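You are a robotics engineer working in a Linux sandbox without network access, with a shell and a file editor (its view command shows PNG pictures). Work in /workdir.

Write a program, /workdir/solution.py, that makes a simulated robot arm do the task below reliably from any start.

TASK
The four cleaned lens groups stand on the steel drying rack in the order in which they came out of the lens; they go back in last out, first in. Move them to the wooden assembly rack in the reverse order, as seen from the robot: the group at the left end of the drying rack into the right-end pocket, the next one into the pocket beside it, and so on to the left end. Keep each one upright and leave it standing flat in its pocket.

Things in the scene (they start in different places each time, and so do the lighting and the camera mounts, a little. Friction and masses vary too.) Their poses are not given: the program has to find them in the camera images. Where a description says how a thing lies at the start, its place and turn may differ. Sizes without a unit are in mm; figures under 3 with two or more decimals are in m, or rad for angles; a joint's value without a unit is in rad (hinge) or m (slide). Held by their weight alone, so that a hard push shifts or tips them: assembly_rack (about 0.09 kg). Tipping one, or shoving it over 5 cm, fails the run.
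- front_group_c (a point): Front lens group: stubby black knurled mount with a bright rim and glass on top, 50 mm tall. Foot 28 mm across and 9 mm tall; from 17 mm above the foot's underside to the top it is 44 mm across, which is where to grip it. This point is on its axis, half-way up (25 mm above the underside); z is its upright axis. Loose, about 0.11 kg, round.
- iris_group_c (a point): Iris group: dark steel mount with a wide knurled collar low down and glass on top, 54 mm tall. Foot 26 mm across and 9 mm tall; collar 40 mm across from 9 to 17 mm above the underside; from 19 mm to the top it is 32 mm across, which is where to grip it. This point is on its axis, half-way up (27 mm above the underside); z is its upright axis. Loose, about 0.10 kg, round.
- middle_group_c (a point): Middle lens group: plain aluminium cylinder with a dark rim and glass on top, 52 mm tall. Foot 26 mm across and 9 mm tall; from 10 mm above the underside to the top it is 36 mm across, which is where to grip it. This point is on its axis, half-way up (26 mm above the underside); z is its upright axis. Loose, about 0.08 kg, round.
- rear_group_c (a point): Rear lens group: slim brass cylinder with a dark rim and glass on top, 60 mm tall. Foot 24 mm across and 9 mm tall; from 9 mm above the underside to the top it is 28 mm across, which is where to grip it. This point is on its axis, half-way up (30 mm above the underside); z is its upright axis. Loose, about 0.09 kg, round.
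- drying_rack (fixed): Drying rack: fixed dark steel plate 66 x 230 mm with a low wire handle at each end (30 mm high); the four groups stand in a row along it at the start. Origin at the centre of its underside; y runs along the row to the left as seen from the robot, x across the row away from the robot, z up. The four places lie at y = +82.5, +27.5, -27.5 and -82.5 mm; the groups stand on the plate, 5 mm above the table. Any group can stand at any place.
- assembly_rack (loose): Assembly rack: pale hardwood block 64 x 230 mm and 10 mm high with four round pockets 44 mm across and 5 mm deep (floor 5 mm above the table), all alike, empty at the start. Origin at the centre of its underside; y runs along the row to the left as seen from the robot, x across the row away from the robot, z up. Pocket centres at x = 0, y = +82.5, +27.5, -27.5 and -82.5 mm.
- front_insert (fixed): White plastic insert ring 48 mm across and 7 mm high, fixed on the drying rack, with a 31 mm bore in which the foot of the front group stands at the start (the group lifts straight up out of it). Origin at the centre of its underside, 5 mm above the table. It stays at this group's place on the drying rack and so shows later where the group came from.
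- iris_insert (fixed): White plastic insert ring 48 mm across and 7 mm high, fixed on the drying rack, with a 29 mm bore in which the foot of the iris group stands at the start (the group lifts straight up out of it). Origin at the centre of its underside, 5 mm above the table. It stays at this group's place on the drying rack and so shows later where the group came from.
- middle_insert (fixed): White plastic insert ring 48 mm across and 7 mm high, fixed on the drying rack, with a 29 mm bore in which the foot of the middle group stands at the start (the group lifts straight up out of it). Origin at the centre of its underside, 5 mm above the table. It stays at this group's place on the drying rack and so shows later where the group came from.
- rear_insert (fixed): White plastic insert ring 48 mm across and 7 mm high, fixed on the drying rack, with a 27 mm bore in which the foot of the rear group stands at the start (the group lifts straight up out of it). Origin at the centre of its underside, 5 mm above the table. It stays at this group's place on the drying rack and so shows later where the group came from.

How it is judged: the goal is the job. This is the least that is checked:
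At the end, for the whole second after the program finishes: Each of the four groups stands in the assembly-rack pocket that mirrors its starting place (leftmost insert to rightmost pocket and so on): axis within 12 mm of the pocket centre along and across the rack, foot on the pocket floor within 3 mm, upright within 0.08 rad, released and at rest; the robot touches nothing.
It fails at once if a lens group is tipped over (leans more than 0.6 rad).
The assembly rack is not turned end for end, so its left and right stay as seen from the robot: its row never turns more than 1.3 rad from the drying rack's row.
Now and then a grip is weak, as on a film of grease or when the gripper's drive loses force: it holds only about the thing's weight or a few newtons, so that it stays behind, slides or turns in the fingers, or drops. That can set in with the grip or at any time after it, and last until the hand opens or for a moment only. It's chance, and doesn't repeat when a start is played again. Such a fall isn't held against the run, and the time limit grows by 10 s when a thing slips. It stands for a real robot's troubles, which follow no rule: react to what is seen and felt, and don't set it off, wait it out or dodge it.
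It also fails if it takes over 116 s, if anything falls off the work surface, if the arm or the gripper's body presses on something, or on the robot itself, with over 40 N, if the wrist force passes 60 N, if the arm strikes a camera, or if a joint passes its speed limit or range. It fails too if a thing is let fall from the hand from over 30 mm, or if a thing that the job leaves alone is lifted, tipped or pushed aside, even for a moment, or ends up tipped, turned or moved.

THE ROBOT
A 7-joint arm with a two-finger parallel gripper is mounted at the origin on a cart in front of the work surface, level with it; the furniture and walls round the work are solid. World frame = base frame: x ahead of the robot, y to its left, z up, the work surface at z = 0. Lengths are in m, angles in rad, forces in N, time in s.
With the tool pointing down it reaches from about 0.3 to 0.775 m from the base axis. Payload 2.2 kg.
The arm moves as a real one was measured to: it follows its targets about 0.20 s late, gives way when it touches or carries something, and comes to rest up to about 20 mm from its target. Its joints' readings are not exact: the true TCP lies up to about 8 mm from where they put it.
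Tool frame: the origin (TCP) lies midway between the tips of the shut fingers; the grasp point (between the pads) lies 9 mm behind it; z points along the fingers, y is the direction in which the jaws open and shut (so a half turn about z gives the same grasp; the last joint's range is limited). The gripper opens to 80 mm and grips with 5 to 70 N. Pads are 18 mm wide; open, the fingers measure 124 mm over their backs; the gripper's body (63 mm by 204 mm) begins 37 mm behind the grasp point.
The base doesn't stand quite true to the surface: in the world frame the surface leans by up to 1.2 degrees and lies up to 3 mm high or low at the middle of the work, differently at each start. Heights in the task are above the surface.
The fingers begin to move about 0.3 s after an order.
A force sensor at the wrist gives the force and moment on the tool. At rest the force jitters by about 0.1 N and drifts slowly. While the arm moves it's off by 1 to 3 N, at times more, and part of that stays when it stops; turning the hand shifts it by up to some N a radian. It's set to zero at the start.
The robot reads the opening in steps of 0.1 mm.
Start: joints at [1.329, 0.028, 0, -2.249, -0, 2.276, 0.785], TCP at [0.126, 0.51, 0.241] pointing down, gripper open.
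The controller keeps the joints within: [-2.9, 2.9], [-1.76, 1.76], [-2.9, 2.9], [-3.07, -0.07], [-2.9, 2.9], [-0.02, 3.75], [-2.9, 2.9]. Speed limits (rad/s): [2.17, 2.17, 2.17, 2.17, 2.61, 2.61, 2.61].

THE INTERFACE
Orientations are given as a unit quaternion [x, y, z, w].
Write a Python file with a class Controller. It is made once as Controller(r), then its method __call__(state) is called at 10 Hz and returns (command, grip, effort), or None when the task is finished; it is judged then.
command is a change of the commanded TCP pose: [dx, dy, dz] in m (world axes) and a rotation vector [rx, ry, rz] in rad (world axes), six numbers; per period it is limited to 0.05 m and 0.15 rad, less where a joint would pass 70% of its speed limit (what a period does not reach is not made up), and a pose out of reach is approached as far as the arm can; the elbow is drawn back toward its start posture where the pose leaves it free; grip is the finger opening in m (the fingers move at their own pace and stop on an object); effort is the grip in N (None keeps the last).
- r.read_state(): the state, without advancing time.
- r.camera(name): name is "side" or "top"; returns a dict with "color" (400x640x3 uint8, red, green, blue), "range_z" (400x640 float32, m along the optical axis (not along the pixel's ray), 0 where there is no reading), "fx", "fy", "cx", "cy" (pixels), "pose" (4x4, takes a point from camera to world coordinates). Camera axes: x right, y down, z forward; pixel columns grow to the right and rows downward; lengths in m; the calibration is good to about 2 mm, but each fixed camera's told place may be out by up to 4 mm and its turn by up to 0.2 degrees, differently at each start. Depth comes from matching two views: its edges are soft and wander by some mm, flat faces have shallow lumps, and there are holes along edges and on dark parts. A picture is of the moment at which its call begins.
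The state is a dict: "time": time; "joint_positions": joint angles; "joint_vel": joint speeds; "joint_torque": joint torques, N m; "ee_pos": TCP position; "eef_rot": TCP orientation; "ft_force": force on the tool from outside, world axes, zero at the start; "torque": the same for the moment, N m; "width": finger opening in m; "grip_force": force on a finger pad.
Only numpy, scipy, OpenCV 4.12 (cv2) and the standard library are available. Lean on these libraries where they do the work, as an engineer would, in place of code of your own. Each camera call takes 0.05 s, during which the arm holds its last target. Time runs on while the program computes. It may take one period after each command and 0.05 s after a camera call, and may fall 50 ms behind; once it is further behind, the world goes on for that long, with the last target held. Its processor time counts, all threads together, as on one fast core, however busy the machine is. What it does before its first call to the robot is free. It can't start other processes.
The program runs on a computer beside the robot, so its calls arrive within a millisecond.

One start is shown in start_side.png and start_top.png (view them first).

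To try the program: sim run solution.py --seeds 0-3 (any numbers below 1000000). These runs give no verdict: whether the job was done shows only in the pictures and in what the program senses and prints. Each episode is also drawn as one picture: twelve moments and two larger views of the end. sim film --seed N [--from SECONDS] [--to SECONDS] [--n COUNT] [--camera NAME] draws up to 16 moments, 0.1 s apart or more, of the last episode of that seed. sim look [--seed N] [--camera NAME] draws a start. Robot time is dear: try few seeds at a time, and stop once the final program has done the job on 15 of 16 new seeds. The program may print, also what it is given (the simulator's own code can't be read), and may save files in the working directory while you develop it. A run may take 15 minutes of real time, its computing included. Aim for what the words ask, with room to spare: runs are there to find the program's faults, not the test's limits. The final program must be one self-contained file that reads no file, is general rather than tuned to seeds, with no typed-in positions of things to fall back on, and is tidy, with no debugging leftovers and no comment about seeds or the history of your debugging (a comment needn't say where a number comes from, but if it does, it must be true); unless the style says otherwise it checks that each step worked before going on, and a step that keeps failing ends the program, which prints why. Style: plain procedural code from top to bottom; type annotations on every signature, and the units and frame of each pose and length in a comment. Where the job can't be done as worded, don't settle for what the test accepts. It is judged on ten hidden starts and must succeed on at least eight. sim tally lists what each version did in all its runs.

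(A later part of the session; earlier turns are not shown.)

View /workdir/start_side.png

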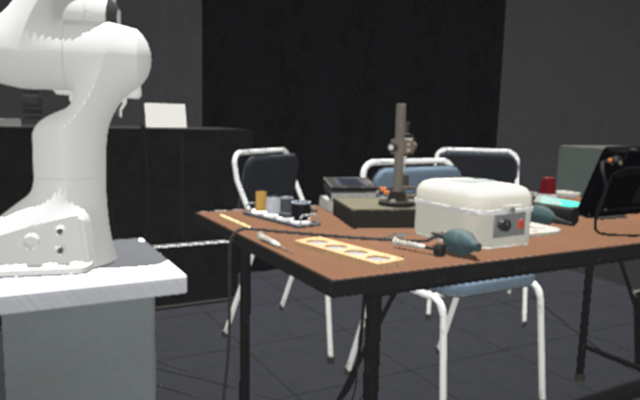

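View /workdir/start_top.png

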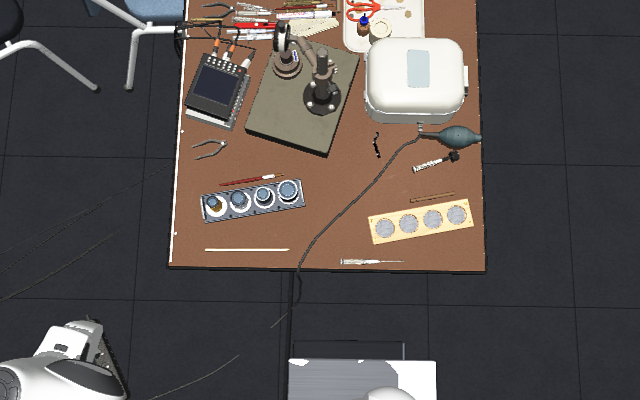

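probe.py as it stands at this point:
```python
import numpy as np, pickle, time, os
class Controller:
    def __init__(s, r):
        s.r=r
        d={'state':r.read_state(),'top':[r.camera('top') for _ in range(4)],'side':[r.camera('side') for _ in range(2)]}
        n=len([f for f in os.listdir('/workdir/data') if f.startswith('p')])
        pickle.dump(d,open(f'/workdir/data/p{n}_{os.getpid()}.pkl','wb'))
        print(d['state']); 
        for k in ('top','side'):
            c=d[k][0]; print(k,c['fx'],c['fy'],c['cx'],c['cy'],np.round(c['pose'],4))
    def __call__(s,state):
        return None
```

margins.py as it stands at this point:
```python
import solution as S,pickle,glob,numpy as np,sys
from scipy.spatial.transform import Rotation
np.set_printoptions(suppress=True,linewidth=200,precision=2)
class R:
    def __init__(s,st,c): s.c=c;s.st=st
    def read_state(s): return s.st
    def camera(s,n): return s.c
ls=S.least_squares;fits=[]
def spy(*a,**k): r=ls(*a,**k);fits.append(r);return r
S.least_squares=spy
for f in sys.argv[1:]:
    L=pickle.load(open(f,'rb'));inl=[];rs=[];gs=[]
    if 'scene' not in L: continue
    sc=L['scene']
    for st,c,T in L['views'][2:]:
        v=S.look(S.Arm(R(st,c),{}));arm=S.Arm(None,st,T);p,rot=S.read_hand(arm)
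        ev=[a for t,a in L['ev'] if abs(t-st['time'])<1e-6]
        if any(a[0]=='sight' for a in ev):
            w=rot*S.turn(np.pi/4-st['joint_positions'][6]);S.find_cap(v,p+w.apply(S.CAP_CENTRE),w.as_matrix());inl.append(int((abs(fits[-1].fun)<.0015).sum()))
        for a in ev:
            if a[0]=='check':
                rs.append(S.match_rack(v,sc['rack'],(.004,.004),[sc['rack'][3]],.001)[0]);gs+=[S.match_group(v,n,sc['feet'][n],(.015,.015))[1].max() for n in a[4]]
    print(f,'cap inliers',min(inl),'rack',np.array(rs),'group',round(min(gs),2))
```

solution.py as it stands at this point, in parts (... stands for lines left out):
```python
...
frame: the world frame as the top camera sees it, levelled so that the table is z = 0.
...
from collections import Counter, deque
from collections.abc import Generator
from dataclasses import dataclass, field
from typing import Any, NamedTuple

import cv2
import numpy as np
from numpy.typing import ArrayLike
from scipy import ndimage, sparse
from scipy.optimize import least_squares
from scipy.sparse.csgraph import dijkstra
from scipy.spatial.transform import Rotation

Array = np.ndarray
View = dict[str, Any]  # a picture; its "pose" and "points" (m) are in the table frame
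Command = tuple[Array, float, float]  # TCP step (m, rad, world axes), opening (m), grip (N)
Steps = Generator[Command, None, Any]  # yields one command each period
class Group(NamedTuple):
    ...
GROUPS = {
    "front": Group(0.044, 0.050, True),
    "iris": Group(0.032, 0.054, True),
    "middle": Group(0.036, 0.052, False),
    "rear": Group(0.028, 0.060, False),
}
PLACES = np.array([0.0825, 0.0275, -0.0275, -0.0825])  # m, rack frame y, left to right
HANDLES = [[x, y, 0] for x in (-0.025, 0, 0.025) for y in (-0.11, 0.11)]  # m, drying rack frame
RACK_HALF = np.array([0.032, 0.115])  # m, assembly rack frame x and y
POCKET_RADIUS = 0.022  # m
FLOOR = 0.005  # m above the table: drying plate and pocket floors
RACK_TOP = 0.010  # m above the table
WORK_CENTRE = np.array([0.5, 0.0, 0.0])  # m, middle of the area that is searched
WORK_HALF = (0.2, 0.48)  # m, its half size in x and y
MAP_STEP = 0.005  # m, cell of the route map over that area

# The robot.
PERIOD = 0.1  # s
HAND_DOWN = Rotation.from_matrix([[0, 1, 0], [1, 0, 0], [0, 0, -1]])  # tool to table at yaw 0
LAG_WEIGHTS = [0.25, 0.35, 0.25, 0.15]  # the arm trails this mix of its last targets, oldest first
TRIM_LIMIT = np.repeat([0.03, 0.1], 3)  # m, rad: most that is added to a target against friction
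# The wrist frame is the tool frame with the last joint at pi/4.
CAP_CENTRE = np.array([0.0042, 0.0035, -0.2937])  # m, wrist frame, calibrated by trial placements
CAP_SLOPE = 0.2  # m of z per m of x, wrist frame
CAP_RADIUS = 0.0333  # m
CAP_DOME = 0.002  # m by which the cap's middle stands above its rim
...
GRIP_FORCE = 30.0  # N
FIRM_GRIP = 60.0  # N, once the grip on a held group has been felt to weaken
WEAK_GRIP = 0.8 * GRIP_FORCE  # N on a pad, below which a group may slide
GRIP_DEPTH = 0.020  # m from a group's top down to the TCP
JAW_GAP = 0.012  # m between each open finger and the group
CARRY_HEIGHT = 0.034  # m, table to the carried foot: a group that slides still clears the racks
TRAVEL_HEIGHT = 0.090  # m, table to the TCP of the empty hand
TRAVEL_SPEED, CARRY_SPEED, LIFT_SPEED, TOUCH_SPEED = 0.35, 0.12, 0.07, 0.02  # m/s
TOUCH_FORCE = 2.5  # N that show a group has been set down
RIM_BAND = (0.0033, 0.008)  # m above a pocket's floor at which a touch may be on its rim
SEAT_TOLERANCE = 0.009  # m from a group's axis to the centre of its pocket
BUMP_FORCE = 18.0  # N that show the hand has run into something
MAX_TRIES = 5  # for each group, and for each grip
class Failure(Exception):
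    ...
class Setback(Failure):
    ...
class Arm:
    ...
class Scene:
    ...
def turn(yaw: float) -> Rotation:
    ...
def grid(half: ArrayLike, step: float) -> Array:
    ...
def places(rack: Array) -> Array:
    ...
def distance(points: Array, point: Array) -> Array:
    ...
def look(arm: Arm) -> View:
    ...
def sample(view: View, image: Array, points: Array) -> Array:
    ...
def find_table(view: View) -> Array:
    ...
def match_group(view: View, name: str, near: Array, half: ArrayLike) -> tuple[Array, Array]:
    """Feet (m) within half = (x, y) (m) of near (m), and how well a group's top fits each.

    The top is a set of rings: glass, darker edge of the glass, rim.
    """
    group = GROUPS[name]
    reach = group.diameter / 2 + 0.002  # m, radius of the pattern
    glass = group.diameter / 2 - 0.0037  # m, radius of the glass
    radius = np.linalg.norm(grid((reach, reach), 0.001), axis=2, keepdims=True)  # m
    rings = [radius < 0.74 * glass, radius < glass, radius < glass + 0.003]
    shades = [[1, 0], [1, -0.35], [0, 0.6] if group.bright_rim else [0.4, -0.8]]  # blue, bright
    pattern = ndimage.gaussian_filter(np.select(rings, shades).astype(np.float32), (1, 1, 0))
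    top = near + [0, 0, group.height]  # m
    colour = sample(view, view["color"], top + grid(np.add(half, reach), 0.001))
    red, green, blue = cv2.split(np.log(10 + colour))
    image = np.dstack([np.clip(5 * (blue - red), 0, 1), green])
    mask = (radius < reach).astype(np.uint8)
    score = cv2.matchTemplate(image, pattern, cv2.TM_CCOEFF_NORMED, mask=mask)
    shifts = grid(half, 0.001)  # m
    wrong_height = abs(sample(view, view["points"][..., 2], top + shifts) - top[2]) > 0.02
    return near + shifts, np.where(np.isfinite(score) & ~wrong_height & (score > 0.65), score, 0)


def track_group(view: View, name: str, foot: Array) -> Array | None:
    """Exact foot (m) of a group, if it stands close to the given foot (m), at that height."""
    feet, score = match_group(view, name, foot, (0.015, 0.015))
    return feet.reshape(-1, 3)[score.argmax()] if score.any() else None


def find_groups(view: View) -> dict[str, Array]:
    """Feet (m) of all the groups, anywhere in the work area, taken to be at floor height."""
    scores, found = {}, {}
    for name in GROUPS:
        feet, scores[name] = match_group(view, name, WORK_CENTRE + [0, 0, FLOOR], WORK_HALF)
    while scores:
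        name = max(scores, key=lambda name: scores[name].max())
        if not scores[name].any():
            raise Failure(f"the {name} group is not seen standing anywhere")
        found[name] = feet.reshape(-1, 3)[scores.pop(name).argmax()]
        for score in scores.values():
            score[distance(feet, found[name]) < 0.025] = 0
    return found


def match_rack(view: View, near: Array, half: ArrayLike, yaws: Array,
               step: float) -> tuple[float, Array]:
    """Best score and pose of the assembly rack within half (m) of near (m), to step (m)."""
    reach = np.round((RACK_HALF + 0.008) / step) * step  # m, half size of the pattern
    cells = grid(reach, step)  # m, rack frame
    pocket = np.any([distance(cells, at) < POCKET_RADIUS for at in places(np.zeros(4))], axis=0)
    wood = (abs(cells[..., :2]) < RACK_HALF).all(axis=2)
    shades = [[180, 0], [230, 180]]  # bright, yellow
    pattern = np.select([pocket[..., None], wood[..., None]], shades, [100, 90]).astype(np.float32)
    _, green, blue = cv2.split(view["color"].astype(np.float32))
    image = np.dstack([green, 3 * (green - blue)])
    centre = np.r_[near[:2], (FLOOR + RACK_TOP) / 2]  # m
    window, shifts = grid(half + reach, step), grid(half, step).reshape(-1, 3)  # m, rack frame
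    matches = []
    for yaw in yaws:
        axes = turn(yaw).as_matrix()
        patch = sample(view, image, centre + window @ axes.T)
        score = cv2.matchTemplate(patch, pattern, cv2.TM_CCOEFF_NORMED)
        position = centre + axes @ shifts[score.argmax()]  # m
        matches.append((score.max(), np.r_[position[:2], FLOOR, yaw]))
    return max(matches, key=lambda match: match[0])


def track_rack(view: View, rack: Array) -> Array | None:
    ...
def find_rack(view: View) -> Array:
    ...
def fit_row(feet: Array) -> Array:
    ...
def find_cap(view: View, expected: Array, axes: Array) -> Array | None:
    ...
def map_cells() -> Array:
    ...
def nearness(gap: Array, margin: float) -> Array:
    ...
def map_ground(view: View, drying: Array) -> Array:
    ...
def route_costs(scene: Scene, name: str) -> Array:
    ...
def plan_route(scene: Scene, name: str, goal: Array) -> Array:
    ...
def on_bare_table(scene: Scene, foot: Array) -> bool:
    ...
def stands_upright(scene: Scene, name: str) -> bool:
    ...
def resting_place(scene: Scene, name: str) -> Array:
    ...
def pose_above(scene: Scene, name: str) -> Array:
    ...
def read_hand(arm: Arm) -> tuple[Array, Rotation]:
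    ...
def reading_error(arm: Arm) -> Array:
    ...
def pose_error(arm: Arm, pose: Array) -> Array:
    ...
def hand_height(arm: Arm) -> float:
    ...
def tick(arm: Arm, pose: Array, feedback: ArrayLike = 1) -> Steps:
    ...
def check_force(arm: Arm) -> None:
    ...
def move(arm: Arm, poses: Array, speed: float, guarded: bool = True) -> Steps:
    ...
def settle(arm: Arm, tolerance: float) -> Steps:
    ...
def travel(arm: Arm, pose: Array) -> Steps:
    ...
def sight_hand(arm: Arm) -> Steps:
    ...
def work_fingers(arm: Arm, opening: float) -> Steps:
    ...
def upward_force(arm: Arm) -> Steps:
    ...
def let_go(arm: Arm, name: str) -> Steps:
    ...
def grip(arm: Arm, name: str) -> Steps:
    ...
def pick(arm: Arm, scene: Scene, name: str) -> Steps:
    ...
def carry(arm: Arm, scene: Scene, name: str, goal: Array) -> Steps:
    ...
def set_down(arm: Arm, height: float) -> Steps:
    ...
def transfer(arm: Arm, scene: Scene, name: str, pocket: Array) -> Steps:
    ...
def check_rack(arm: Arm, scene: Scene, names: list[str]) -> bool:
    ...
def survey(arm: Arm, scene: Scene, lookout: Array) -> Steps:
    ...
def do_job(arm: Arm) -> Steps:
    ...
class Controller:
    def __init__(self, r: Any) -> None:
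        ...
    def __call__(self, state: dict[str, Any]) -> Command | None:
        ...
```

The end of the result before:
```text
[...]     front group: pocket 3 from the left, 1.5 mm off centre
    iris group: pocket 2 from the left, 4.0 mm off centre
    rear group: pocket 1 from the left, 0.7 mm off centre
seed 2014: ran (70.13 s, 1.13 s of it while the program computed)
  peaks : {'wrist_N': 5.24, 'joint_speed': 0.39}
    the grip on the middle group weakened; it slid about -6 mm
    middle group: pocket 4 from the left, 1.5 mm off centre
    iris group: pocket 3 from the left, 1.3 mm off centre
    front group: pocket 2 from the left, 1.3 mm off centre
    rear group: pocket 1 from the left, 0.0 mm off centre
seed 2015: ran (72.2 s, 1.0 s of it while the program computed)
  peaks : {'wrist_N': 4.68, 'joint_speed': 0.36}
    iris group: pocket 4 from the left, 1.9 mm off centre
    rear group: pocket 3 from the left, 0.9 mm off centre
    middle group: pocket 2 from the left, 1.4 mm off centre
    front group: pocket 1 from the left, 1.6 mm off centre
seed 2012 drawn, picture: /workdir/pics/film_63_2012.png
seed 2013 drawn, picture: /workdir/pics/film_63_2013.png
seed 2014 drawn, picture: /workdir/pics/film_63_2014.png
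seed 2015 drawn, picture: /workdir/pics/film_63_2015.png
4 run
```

```bash
cd /workdir; sim run probe.py --seeds 2006 | head -1; cat > t6.py <<'E'
import solution as S,pickle,glob,numpy as np,cv2,os
np.set_printoptions(suppress=True,linewidth=200,precision=3)
class R:
    def __init__(s,c): s.c=c
    def read_state(s): return {}
    def camera(s,n): return s.c
f=max(glob.glob('data/p*.pkl'),key=os.path.getmtime);print(f)
d=pickle.load(open(f,'rb'))
for c in d['top']:
    arm=S.Arm(R(c),{});arm.table=S.find_table(S.look(arm));v=S.look(arm)
    for n in S.GROUPS:
        ft,s=S.match_group(v,n,S.WORK_CENTRE+[0,0,.005],S.WORK_HALF);print(n,s.max().round(2),ft.reshape(-1,3)[s.argmax()],end=' | ')
    print()
h=cv2.applyColorMap(np.clip(np.nan_to_num(v['points'][...,2],nan=-1)/.07*255,0,255).astype(np.uint8),cv2.COLORMAP_TURBO);h[c['range_z']==0]=0
cv2.imwrite('a.png',cv2.resize(np.vstack([c['color'][140:280,160:500,::-1],h[140:280,160:500]]),None,fx=5,fy=5,interpolation=cv2.INTER_NEAREST))
E
python3 t6.py
```

View /workdir/a.png

```text
seed 2006: ran (1.6 s)
data/p20_2508.pkl
front 0.84 [0.505 0.251 0.005] | iris 0.8 [0.513 0.196 0.005] | middle 0.84 [0.504 0.25  0.005] | rear 0.86 [0.511 0.195 0.005] | 
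front 0.83 [0.505 0.251 0.005] | iris 0.81 [0.513 0.196 0.005] | middle 0.83 [0.504 0.25  0.005] | rear 0.86 [0.511 0.195 0.005] | 
front 0.83 [0.505 0.251 0.005] | iris 0.81 [0.513 0.196 0.005] | middle 0.83 [0.504 0.25  0.005] | rear 0.86 [0.511 0.195 0.005] | 
front 0.84 [0.505 0.251 0.005] | iris 0.8 [0.513 0.196 0.005] | middle 0.83 [0.504 0.25  0.005] | rear 0.86 [0.511 0.195 0.005] |
```

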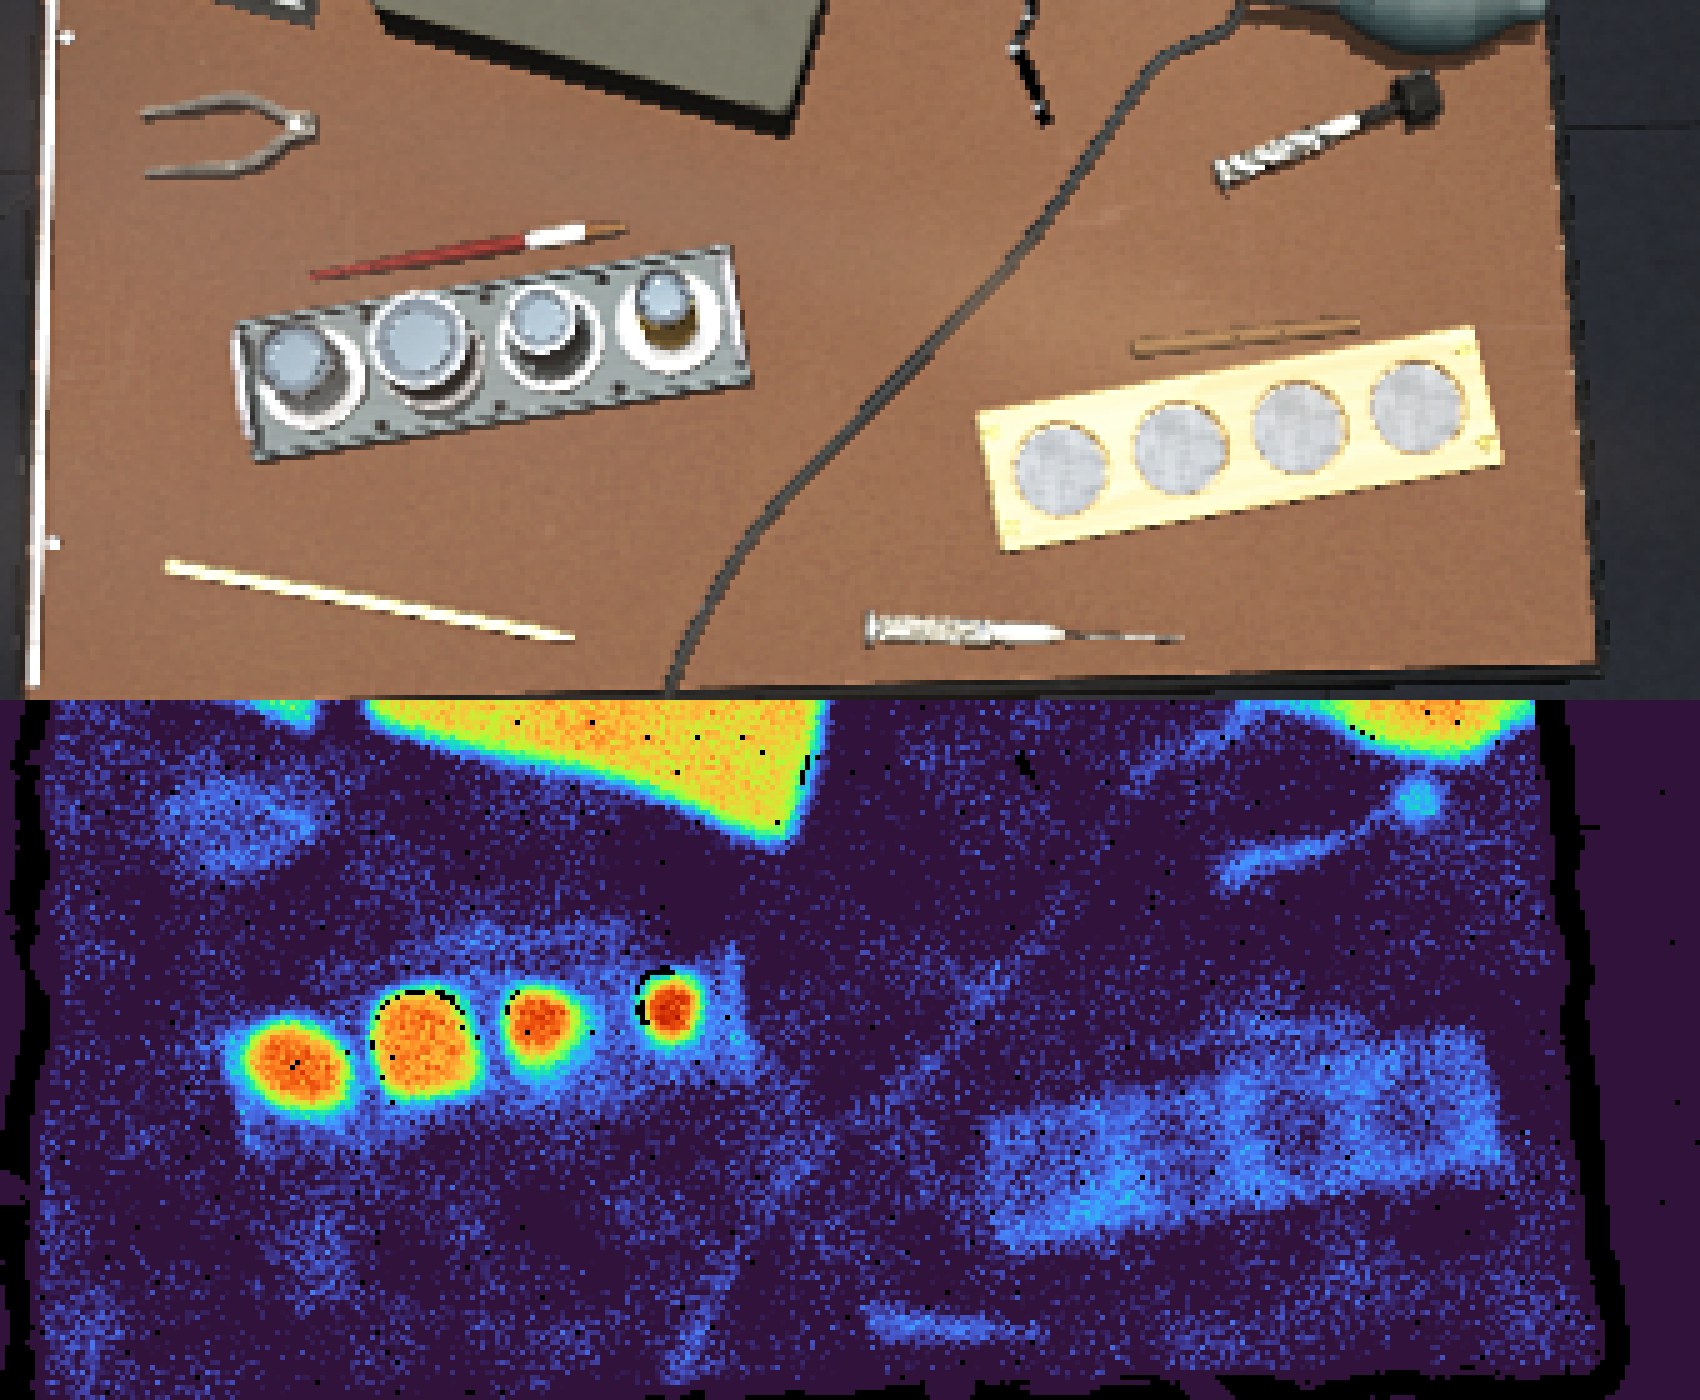

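```bash
cd /workdir; cp solution.py data/prev_solution.py; python3 - <<'E'
s=open('solution.py').read()
a=s.index("def find_groups(");b=s.index("def match_rack(")
s=s[:a]+'''def find_groups(view: View) -> dict[str, Array]:
    """Feet (m) of all the groups, anywhere in the work area, taken to be at floor height.

    Under glare one group's rings can pass for another's, so the names are shared out jointly.
    """
    matches = [match_group(view, name, WORK_CENTRE + [0, 0, FLOOR], WORK_HALF) for name in GROUPS]
    feet = matches[0][0].reshape(-1, 3)  # m
    scores = np.array([score.ravel() for _, score in matches])
    unclaimed, spots = scores.max(axis=0), []
    for _ in GROUPS:
        if unclaimed.max() < MIN_FIT:
            raise Failure(f"only {len(spots)} groups are seen standing")
        spots.append(distance(feet, feet[unclaimed.argmax()]) < 0.01)
        unclaimed[distance(feet, feet[unclaimed.argmax()]) < 0.025] = 0
    fits = [[score[spot].max() for spot in spots] for score in scores]
    _, chosen = linear_sum_assignment(fits, maximize=True)
    return {name: feet[(score * spots[index]).argmax()]
            for name, score, index in zip(GROUPS, scores, chosen)}


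'''+s[b:]
s=s.replace("import least_squares","import least_squares, linear_sum_assignment")
s=s.replace("np.isfinite(score) & ~wrong_height & (score > 0.65)","np.isfinite(score) & ~wrong_height")
s=s.replace("if score.any() else None","if score.max() >= MIN_FIT else None")
s=s.replace('''
# The robot.''','''MIN_FIT = 0.6  # least correlation at which a group's top counts as seen

# The robot.''',1)
open('solution.py','w').write(s)
E
cat > t7.py <<'E'
import solution as S,pickle,glob,numpy as np,itertools,sys
sys.path.insert(0,'data');import prev_solution as O
np.set_printoptions(suppress=True,linewidth=200,precision=2)
class R:
    def __init__(s,c): s.c=c
    def read_state(s): return {}
    def camera(s,n): return s.c
lsa=S.linear_sum_assignment;F=[]
def spy(f,**k): F.append(np.array(f));return lsa(f,**k)
S.linear_sum_assignment=spy
def test(tag,v):
    try: old=O.find_groups(v)
    except O.Failure as e: old=None
    try: new=S.find_groups(v)
    except S.Failure as e: print(tag,e,'| old',old is not None);return
    f=F[-1];t=sorted([(f[range(4),p].sum(),f[range(4),p].min()) for p in itertools.permutations(range(4))])[::-1]
    print(tag,'same' if old and all(np.allclose(old[n],new[n]) for n in new) else ('DIFF',new,f),'margin %.2f min %.2f'%(t[0][0]-t[1][0],t[0][1]))
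for f in sorted(glob.glob('data/p*.pkl')):
    d=pickle.load(open(f,'rb'));arm=S.Arm(R(d['top'][0]),{});arm.table=S.find_table(S.look(arm));test(f,S.look(arm))
for f in sorted(glob.glob('data/r*.pkl')):
    for st,c,T in pickle.load(open(f,'rb'))['views'][2:]:
        if st['ee_pos'][0]<.3: test(f+' %.0f'%st['time'],S.look(S.Arm(R(c),{})))
E
python3 t7.py
```

```text
data/p0_861.pkl same margin 0.25 min 0.85
data/p10_1153.pkl same margin 0.27 min 0.89
data/p11_1156.pkl same margin 0.29 min 0.83
data/p12_1169.pkl same margin 0.23 min 0.82
data/p13_1175.pkl same margin 0.25 min 0.87
data/p14_1172.pkl same margin 0.28 min 0.85
data/p15_1204.pkl same margin 0.29 min 0.79
data/p16_1196.pkl same margin 0.22 min 0.84
data/p17_1193.pkl same margin 0.23 min 0.87
data/p18_1213.pkl same margin 0.26 min 0.84
data/p19_1226.pkl same margin 0.20 min 0.82
data/p1_858.pkl same margin 0.20 min 0.85
data/p20_2508.pkl ('DIFF', {'front': array([0.51, 0.25, 0.01]), 'iris': array([0.51, 0.2 , 0.01]), 'middle': array([0.5 , 0.3 , 0.01]), 'rear': array([0.52, 0.14, 0.01])}, array([[0.36, 0.84, 0.52, 0.33],
       [0.8 , 0.49, 0.49, 0.55],
       [0.5 , 0.84, 0.8 , 0.45],
       [0.86, 0.47, 0.51, 0.72]], dtype=float32)) margin 0.12 min 0.72
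data/p2_866.pkl same margin 0.21 min 0.81
data/p3_863.pkl same margin 0.23 min 0.83
data/p4_896.pkl same margin 0.25 min 0.85
data/p5_899.pkl same margin 0.20 min 0.83
data/p6_1122.pkl same margin 0.24 min 0.82
data/p7_1123.pkl same margin 0.20 min 0.81
data/p8_1125.pkl same margin 0.30 min 0.81
data/p9_1121.pkl same margin 0.24 min 0.85
data/r14806_1340.pkl 28 same margin 0.24 min 0.86
data/r14863_1339.pkl 70 same margin 0.22 min 0.85
data/r14863_1339.pkl 94 same margin 0.26 min 0.87
data/r15564_1642.pkl 42 same margin 0.20 min 0.81
data/r15564_1642.pkl 57 same margin 0.21 min 0.82
data/r15723_1821.pkl 17 only 3 groups are seen standing | old False
data/r15740_1820.pkl 36 ('DIFF', {'front': array([0.48, 0.26, 0.01]), 'iris': array([ 0.44, -0.11,  0.01]), 'middle': array([ 0.44, -0.05,  0.01]), 'rear': array([0.48, 0.38, 0.01])}, array([[0.45, 0.87, 0.45, 0.62],
       [0.87, 0.48, 0.71, 0.26],
       [0.45, 0.75, 0.46, 0.45],
       [0.84, 0.46, 0.85, 0.21]], dtype=float32)) margin 0.06 min 0.62
data/r15754_1827.pkl 49 only 3 groups are seen standing | old False
data/r15786_1817.pkl 13 same margin 0.29 min 0.82
data/r15948_1941.pkl 29 same margin 0.23 min 0.86
data/r16057_1964.pkl 55 same margin 0.21 min 0.84
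data/r16057_1964.pkl 71 same margin 0.24 min 0.85
```

```bash
cd /workdir; python3 - <<'E'
s=open('solution.py').read()
s=s.replace('''    wrong_height = abs(sample(view, view["points"][..., 2], top + shifts) - top[2]) > 0.02
    return near + shifts, np.where(np.isfinite(score) & ~wrong_height, score, 0)
''','''    heights = ndimage.maximum_filter(np.nan_to_num(view["points"][..., 2], nan=-1), 5)  # m
    right_height = abs(sample(view, heights, top + shifts) - top[2]) < 0.022
    return near + shifts, np.where(np.isfinite(score) & right_height, score, 0)
''')
open('solution.py','w').write(s)
E
python3 t7.py | grep -v same; python3 t7.py | grep -c same; python3 margins.py data/r15[1-9]*.pkl data/r16*.pkl | awk '{print $NF}' | xargs; awk 'length>100{print FNR": "$0}' solution.py
```

```text
data/p20_2508.pkl ('DIFF', {'front': array([0.51, 0.25, 0.01]), 'iris': array([0.51, 0.2 , 0.01]), 'middle': array([0.5 , 0.3 , 0.01]), 'rear': array([0.52, 0.14, 0.01])}, array([[0.36, 0.84, 0.52, 0.33],
       [0.8 , 0.49, 0.49, 0.55],
       [0.5 , 0.84, 0.8 , 0.45],
       [0.86, 0.47, 0.51, 0.72]], dtype=float32)) margin 0.12 min 0.72
data/r15723_1821.pkl 17 only 3 groups are seen standing | old False
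data/r15740_1820.pkl 36 only 3 groups are seen standing | old False
data/r15754_1827.pkl 49 only 3 groups are seen standing | old False
29
0.83 0.85 0.85 0.84 0.82 0.82 0.81 0.86 0.85 0.86 0.81 0.8 0.85
```

```bash
cd /workdir; (sim run solution.py --seeds 2006; for r in 3000-3003 3004-3007 3008-3011 3012-3015; do sim run solution.py --seeds $r; done) | tee final.log | grep -v -e printed -e drawn | sed 's/(forces smoothed.*limit)//'; sim tally
```

```text
seed 2006: ran (68.61 s, 1.21 s of it while the program computed)
  peaks : {'wrist_N': 12.84, 'joint_speed': 0.37}
    weak grip on the iris group: 21.6 N
    middle group: pocket 4 from the left, 1.9 mm off centre
    front group: pocket 3 from the left, 1.4 mm off centre
    iris group: pocket 2 from the left, 0.9 mm off centre
    rear group: pocket 1 from the left, 1.0 mm off centre
1 run
seed 3000: ran (71.34 s, 1.24 s of it while the program computed)
  peaks : {'wrist_N': 4.73, 'joint_speed': 0.36}
    iris group: pocket 4 from the left, 1.9 mm off centre
    front group: pocket 3 from the left, 1.0 mm off centre
    middle group: pocket 2 from the left, 1.8 mm off centre
    rear group: pocket 1 from the left, 1.4 mm off centre
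seed 3001: ran (75.63 s, 1.33 s of it while the program computed)
  peaks : {'wrist_N': 5.44, 'joint_speed': 0.36}
    weak grip on the iris group: 15.9 N
    front group: pocket 4 from the left, 2.8 mm off centre
    iris group: pocket 3 from the left, 3.6 mm off centre
    middle group: pocket 2 from the left, 2.0 mm off centre
    rear group: pocket 1 from the left, 0.1 mm off centre
seed 3002: ran (74.43 s, 1.23 s of it while the program computed)
  peaks : {'wrist_N': 4.45, 'joint_speed': 0.36}
    front group: pocket 4 from the left, 1.2 mm off centre
    iris group: pocket 3 from the left, 1.5 mm off centre
    middle group: pocket 2 from the left, 0.6 mm off centre
    rear group: pocket 1 from the left, 0.3 mm off centre
seed 3003: ran (70.68 s, 1.27 s of it while the program computed)
  peaks : {'wrist_N': 7.66, 'joint_speed': 0.39}
    front group: pocket 4 from the left, 2.5 mm off centre
    middle group: pocket 3 from the left, 2.2 mm off centre
    rear group: pocket 2 from the left, 1.3 mm off centre
    iris group: pocket 1 from the left, 1.5 mm off centre
4 run
seed 3004: ran (75.05 s, 1.25 s of it while the program computed)
  peaks : {'wrist_N': 7.97, 'joint_speed': 0.39}
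    the grip on the middle group weakened; it slid about -4 mm
    front group: pocket 4 from the left, 0.2 mm off centre
    iris group: pocket 3 from the left, 0.1 mm off centre
    middle group: pocket 2 from the left, 2.6 mm off centre
    rear group: pocket 1 from the left, 1.9 mm off centre
seed 3005: ran (75.38 s, 1.18 s of it while the program computed)
  peaks : {'wrist_N': 4.65, 'joint_speed': 0.36}
    the grip on the rear group weakened; it slid about -4 mm
    middle group: pocket 4 from the left, 1.0 mm off centre
    front group: pocket 3 from the left, 1.4 mm off centre
    rear group: pocket 2 from the left, 0.3 mm off centre
    iris group: pocket 1 from the left, 3.2 mm off centre
seed 3006: ran (72.98 s, 1.18 s of it while the program computed)
  peaks : {'wrist_N': 4.73, 'joint_speed': 0.35}
    iris group: pocket 4 from the left, 1.0 mm off centre
    front group: pocket 3 from the left, 1.3 mm off centre
    rear group: pocket 2 from the left, 1.0 mm off centre
    middle group: pocket 1 from the left, 1.1 mm off centre
seed 3007: ran (70.88 s, 1.18 s of it while the program computed)
  peaks : {'wrist_N': 4.44, 'joint_speed': 0.4}
    the grip on the front group weakened; it slid about -2 mm
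    iris group: pocket 4 from the left, 2.5 mm off centre
    front group: pocket 3 from the left, 1.0 mm off centre
    rear group: pocket 2 from the left, 0.1 mm off centre
    middle group: pocket 1 from the left, 2.0 mm off centre
4 run
seed 3008: ran (68.46 s, 1.26 s of it while the program computed)
  peaks : {'wrist_N': 6.59, 'joint_speed': 0.4}
    middle group: pocket 4 from the left, 1.9 mm off centre
    front group: pocket 3 from the left, 0.7 mm off centre
    iris group: pocket 2 from the left, 1.4 mm off centre
    rear group: pocket 1 from the left, 0.2 mm off centre
seed 3009: ran (69.25 s, 1.35 s of it while the program computed)
  peaks : {'wrist_N': 5.3, 'joint_speed': 0.36}
    rear group: pocket 4 from the left, 2.5 mm off centre
    middle group: pocket 3 from the left, 1.4 mm off centre
    iris group: pocket 2 from the left, 1.2 mm off centre
    front group: pocket 1 from the left, 1.4 mm off centre
seed 3010: ran (72.64 s, 1.24 s of it while the program computed)
  peaks : {'wrist_N': 4.85, 'joint_speed': 0.34}
    middle group: pocket 4 from the left, 1.0 mm off centre
    rear group: pocket 3 from the left, 1.5 mm off centre
    iris group: pocket 2 from the left, 2.1 mm off centre
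    front group: pocket 1 from the left, 0.7 mm off centre
seed 3011: ran (72.49 s, 1.29 s of it while the program computed)
  peaks : {'wrist_N': 5.11, 'joint_speed': 0.39}
    front group: pocket 4 from the left, 2.2 mm off centre
    middle group: pocket 3 from the left, 1.0 mm off centre
    rear group: pocket 2 from the left, 0.3 mm off centre
    iris group: pocket 1 from the left, 2.0 mm off centre
4 run
seed 3012: ran (71.59 s, 1.19 s of it while the program computed)
  peaks : {'wrist_N': 4.02, 'joint_speed': 0.36}
    rear group: pocket 4 from the left, 1.1 mm off centre
    iris group: pocket 3 from the left, 1.9 mm off centre
    middle group: pocket 2 from the left, 0.7 mm off centre
    front group: pocket 1 from the left, 2.9 mm off centre
seed 3013: ran (73.27 s, 1.17 s of it while the program computed)
  peaks : {'wrist_N': 7.41, 'joint_speed': 0.32}
    the grip on the front group weakened; it slid about +2 mm
    front group: pocket 4 from the left, 1.1 mm off centre
    middle group: pocket 3 from the left, 2.2 mm off centre
    iris group: pocket 2 from the left, 1.6 mm off centre
    rear group: pocket 1 from the left, 3.1 mm off centre
seed 3014: ran (73.46 s, 1.26 s of it while the program computed)
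  peaks : {'wrist_N': 4.43, 'joint_speed': 0.36}
    the grip on the rear group weakened; it slid about +5 mm
    rear group: pocket 4 from the left, 1.5 mm off centre
    front group: pocket 3 from the left, 1.7 mm off centre
    middle group: pocket 2 from the left, 0.8 mm off centre
    iris group: pocket 1 from the left, 1.8 mm off centre
seed 3015: ran (70.66 s, 1.26 s of it while the program computed)
  peaks : {'wrist_N': 4.74, 'joint_speed': 0.35}
    iris group: pocket 4 from the left, 2.8 mm off centre
    front group: pocket 3 from the left, 0.8 mm off centre
    middle group: pocket 2 from the left, 2.0 mm off centre
    rear group: pocket 1 from the left, 1.0 mm off centre
4 run
version 1, probe.py: 21 runs, on seeds 0-19,2006; peak wrist force 0 N, highest fall 0 mm, largest shift of a thing to be left alone 0 mm
version 2, exp1.py: 1 runs, on seeds 0; peak wrist force 1 N, highest fall 0 mm, largest shift of a thing to be left alone 0 mm
version 3, dev.py: 2 runs, on seeds 0-1; peak wrist force 4 N, highest fall 0 mm, largest shift of a thing to be left alone 0 mm
version 4, dev.py: 4 runs, on seeds 1-4; peak wrist force 6 N, highest fall 0 mm, largest shift of a thing to be left alone 0 mm
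version 5, dev.py: 6 runs, on seeds 5-10; peak wrist force 7 N, highest fall 0 mm, largest shift of a thing to be left alone 0 mm
version 6, dev_drop.py: 4 runs, on seeds 11-14; peak wrist force 6 N, highest fall 25 mm, largest shift of a thing to be left alone 36 mm
version 7, dev_drop0.py: 1 runs, on seeds 15; peak wrist force 5 N, highest fall 0 mm, largest shift of a thing to be left alone 0 mm
version 8, dev_drop1.py: 1 runs, on seeds 16; peak wrist force 5 N, highest fall 10 mm, largest shift of a thing to be left alone 0 mm
version 9, solution.py: 8 runs, on seeds 1000-1007; peak wrist force 10 N, highest fall 0 mm, largest shift of a thing to be left alone 0 mm
version 10, solution.py: 16 runs, on seeds 2000-2015; peak wrist force 8 N, highest fall 0 mm, largest shift of a thing to be left alone 0 mm
version 11, solution.py as it stands: 17 runs, on seeds 2006,3000-3015; peak wrist force 13 N, highest fall 0 mm, largest shift of a thing to be left alone 0 mm
```

```bash
cd /workdir; python3 - <<'E'
import cv2,glob,numpy as np
for k,out in ((0,'a.png'),(8,'b.png')):
    rows=[]
    for s in range(3000+k,3008+k):
        im=cv2.imread(glob.glob(f'pics/film_*_{s}.png')[0])
        g=lambda x,f:cv2.resize((255*(x/255.)**.65).astype(np.uint8),None,fx=f,fy=f,interpolation=cv2.INTER_CUBIC)
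        a=cv2.resize(g(im[100:175,80:230],1),(400,200),interpolation=cv2.INTER_CUBIC);t=g(im[830:1000,120:500],1);t=cv2.resize(t,(447,200));b=g(im[850:1010,750:1040],1);b=cv2.resize(b,(847,467),interpolation=cv2.INTER_CUBIC)[40:]
        top=np.hstack([a,t]);cv2.putText(top,str(s),(2,16),0,.6,(0,255,0),2);rows.append(cv2.resize(np.vstack([top,b]),None,fx=.72,fy=.72,interpolation=cv2.INTER_AREA))
    rows.append(rows[0]*0)
    cv2.imwrite(out,np.vstack([np.hstack(rows[i:i+3]) for i in (0,3,6)]))
E
grep -n -i -E "seed|debug|open\(|pickle" solution.py; wc -l solution.py; python3 - <<'E'
import ast
t=ast.parse(open('/workdir/solution.py').read())
print([f.name for f in ast.walk(t) if isinstance(f,ast.FunctionDef) and (f.returns is None or any(a.annotation is None and a.arg!='self' for a in f.args.args))])
E
```

View /workdir/a.png

View /workdir/b.png

```text
691 solution.py
[]
```

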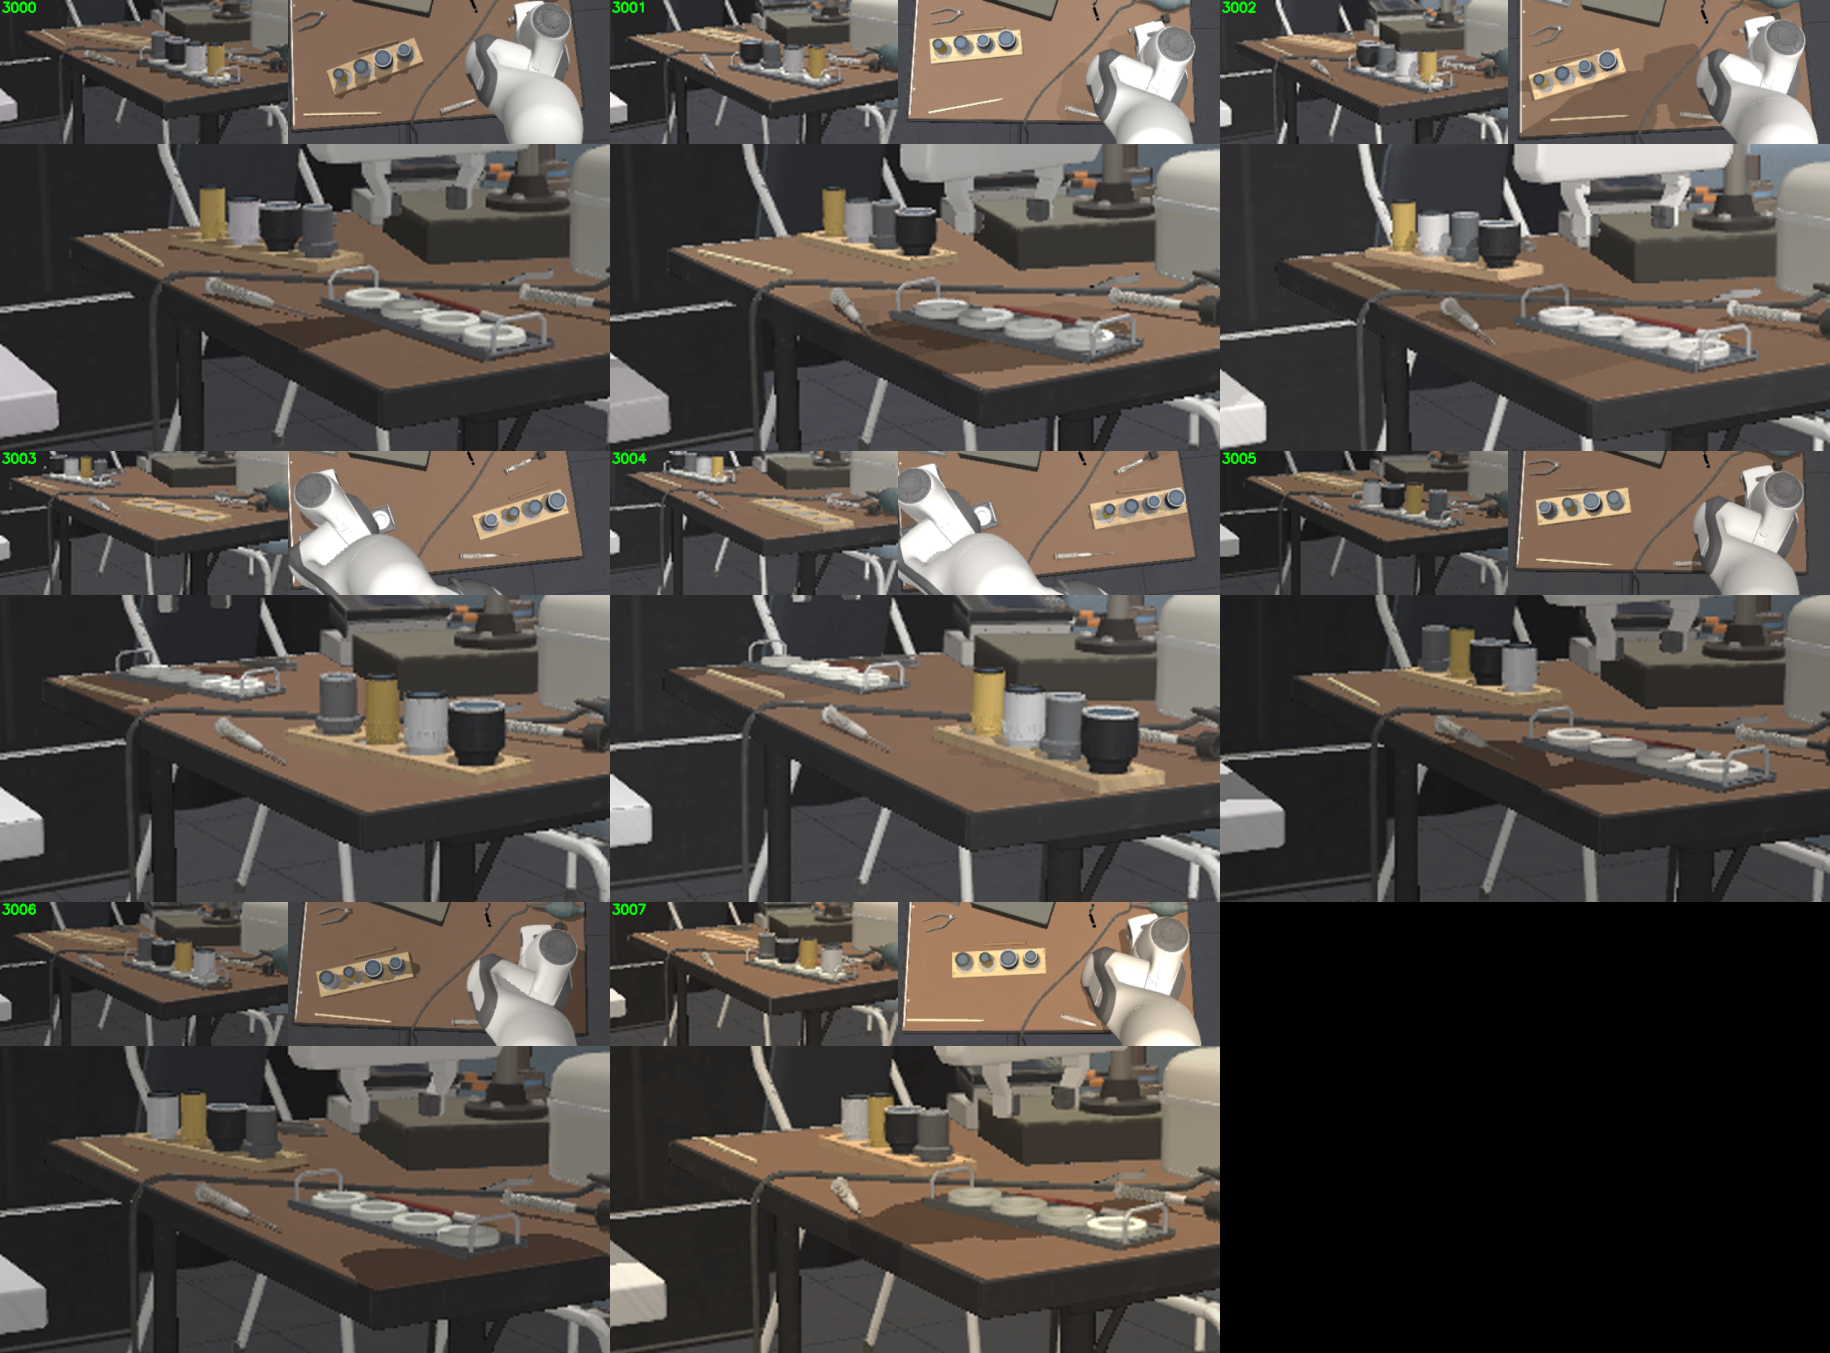

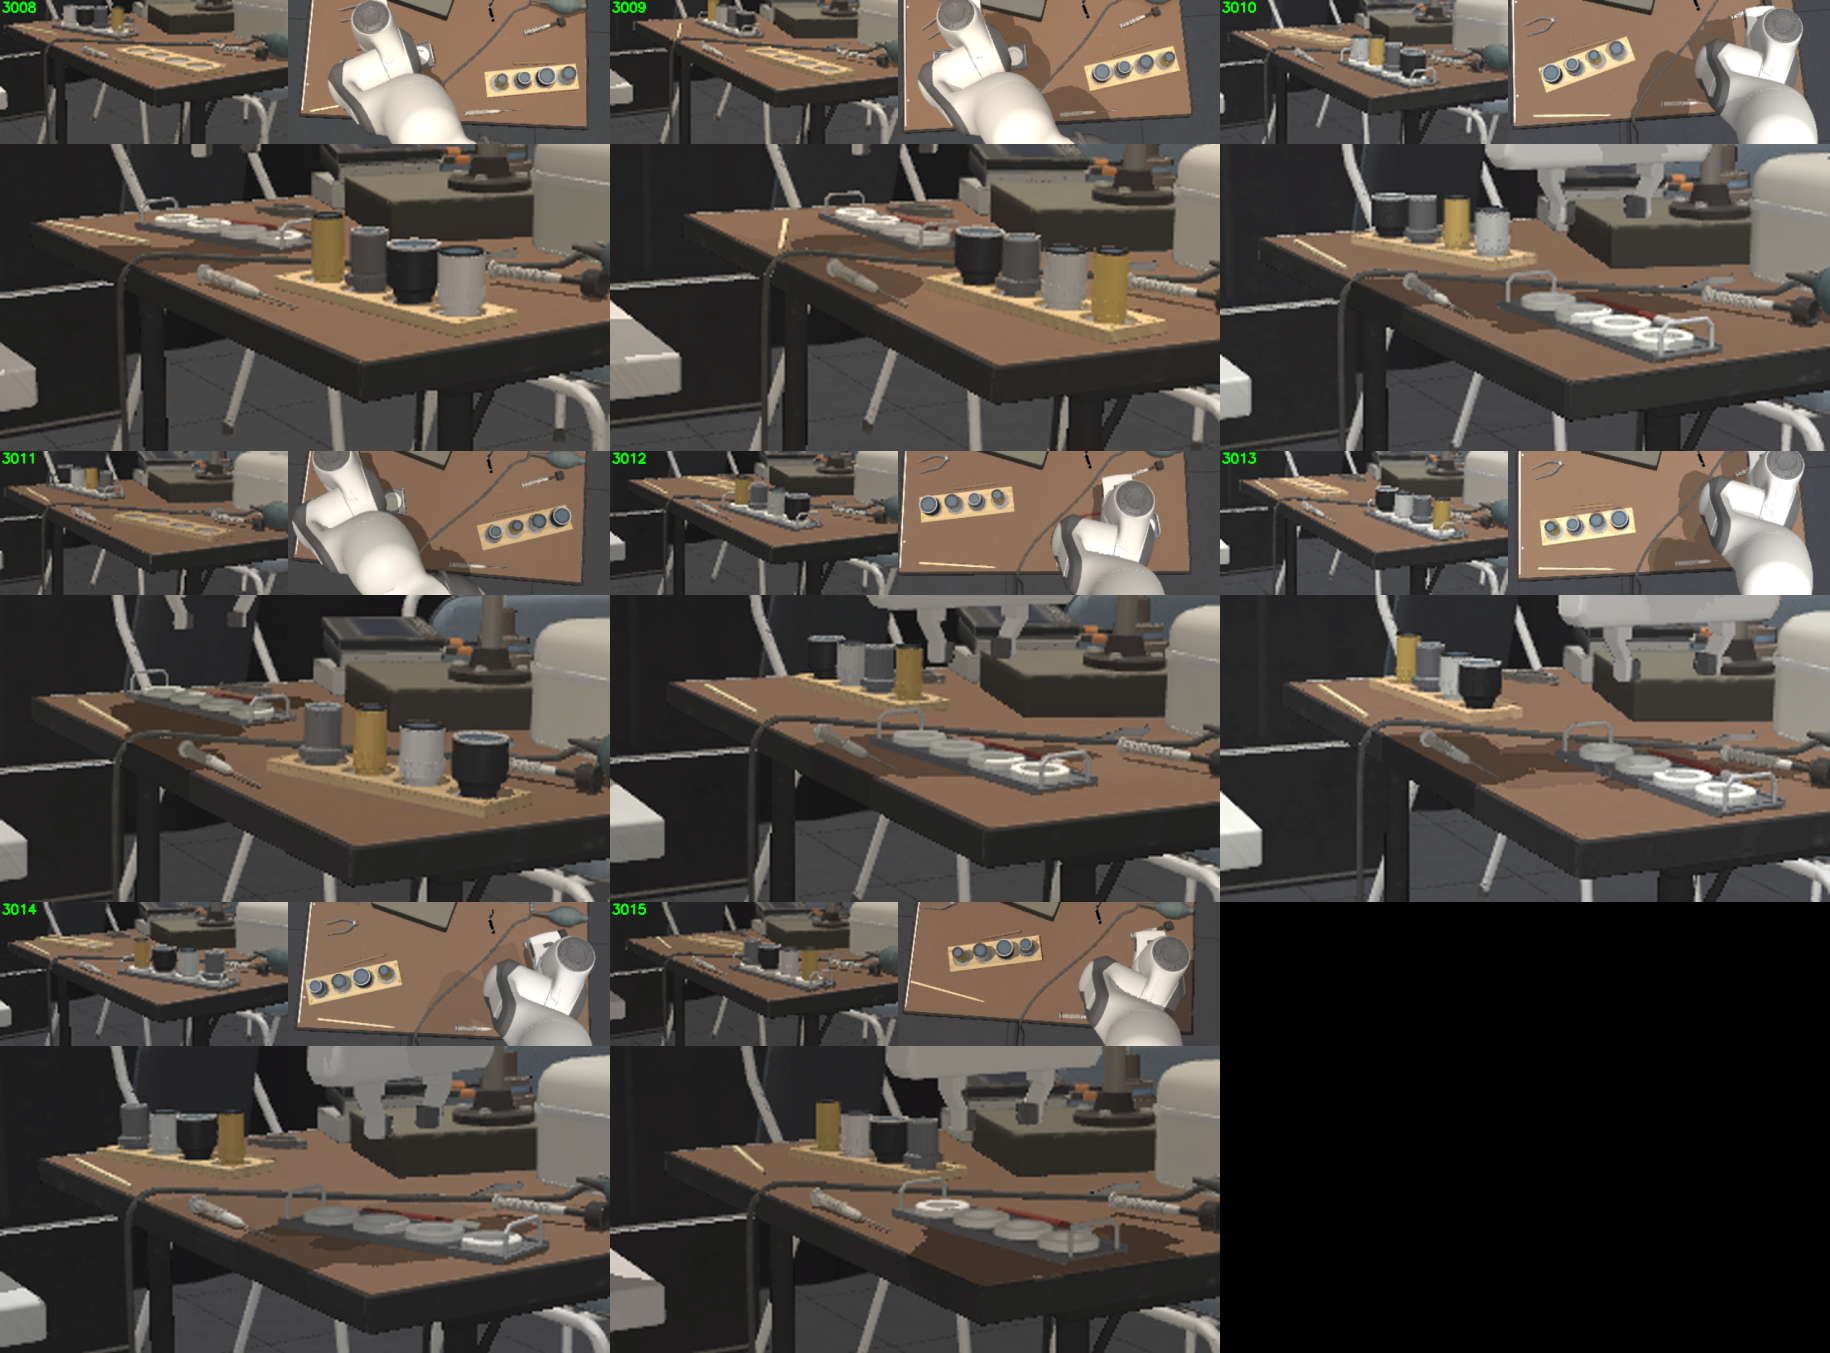

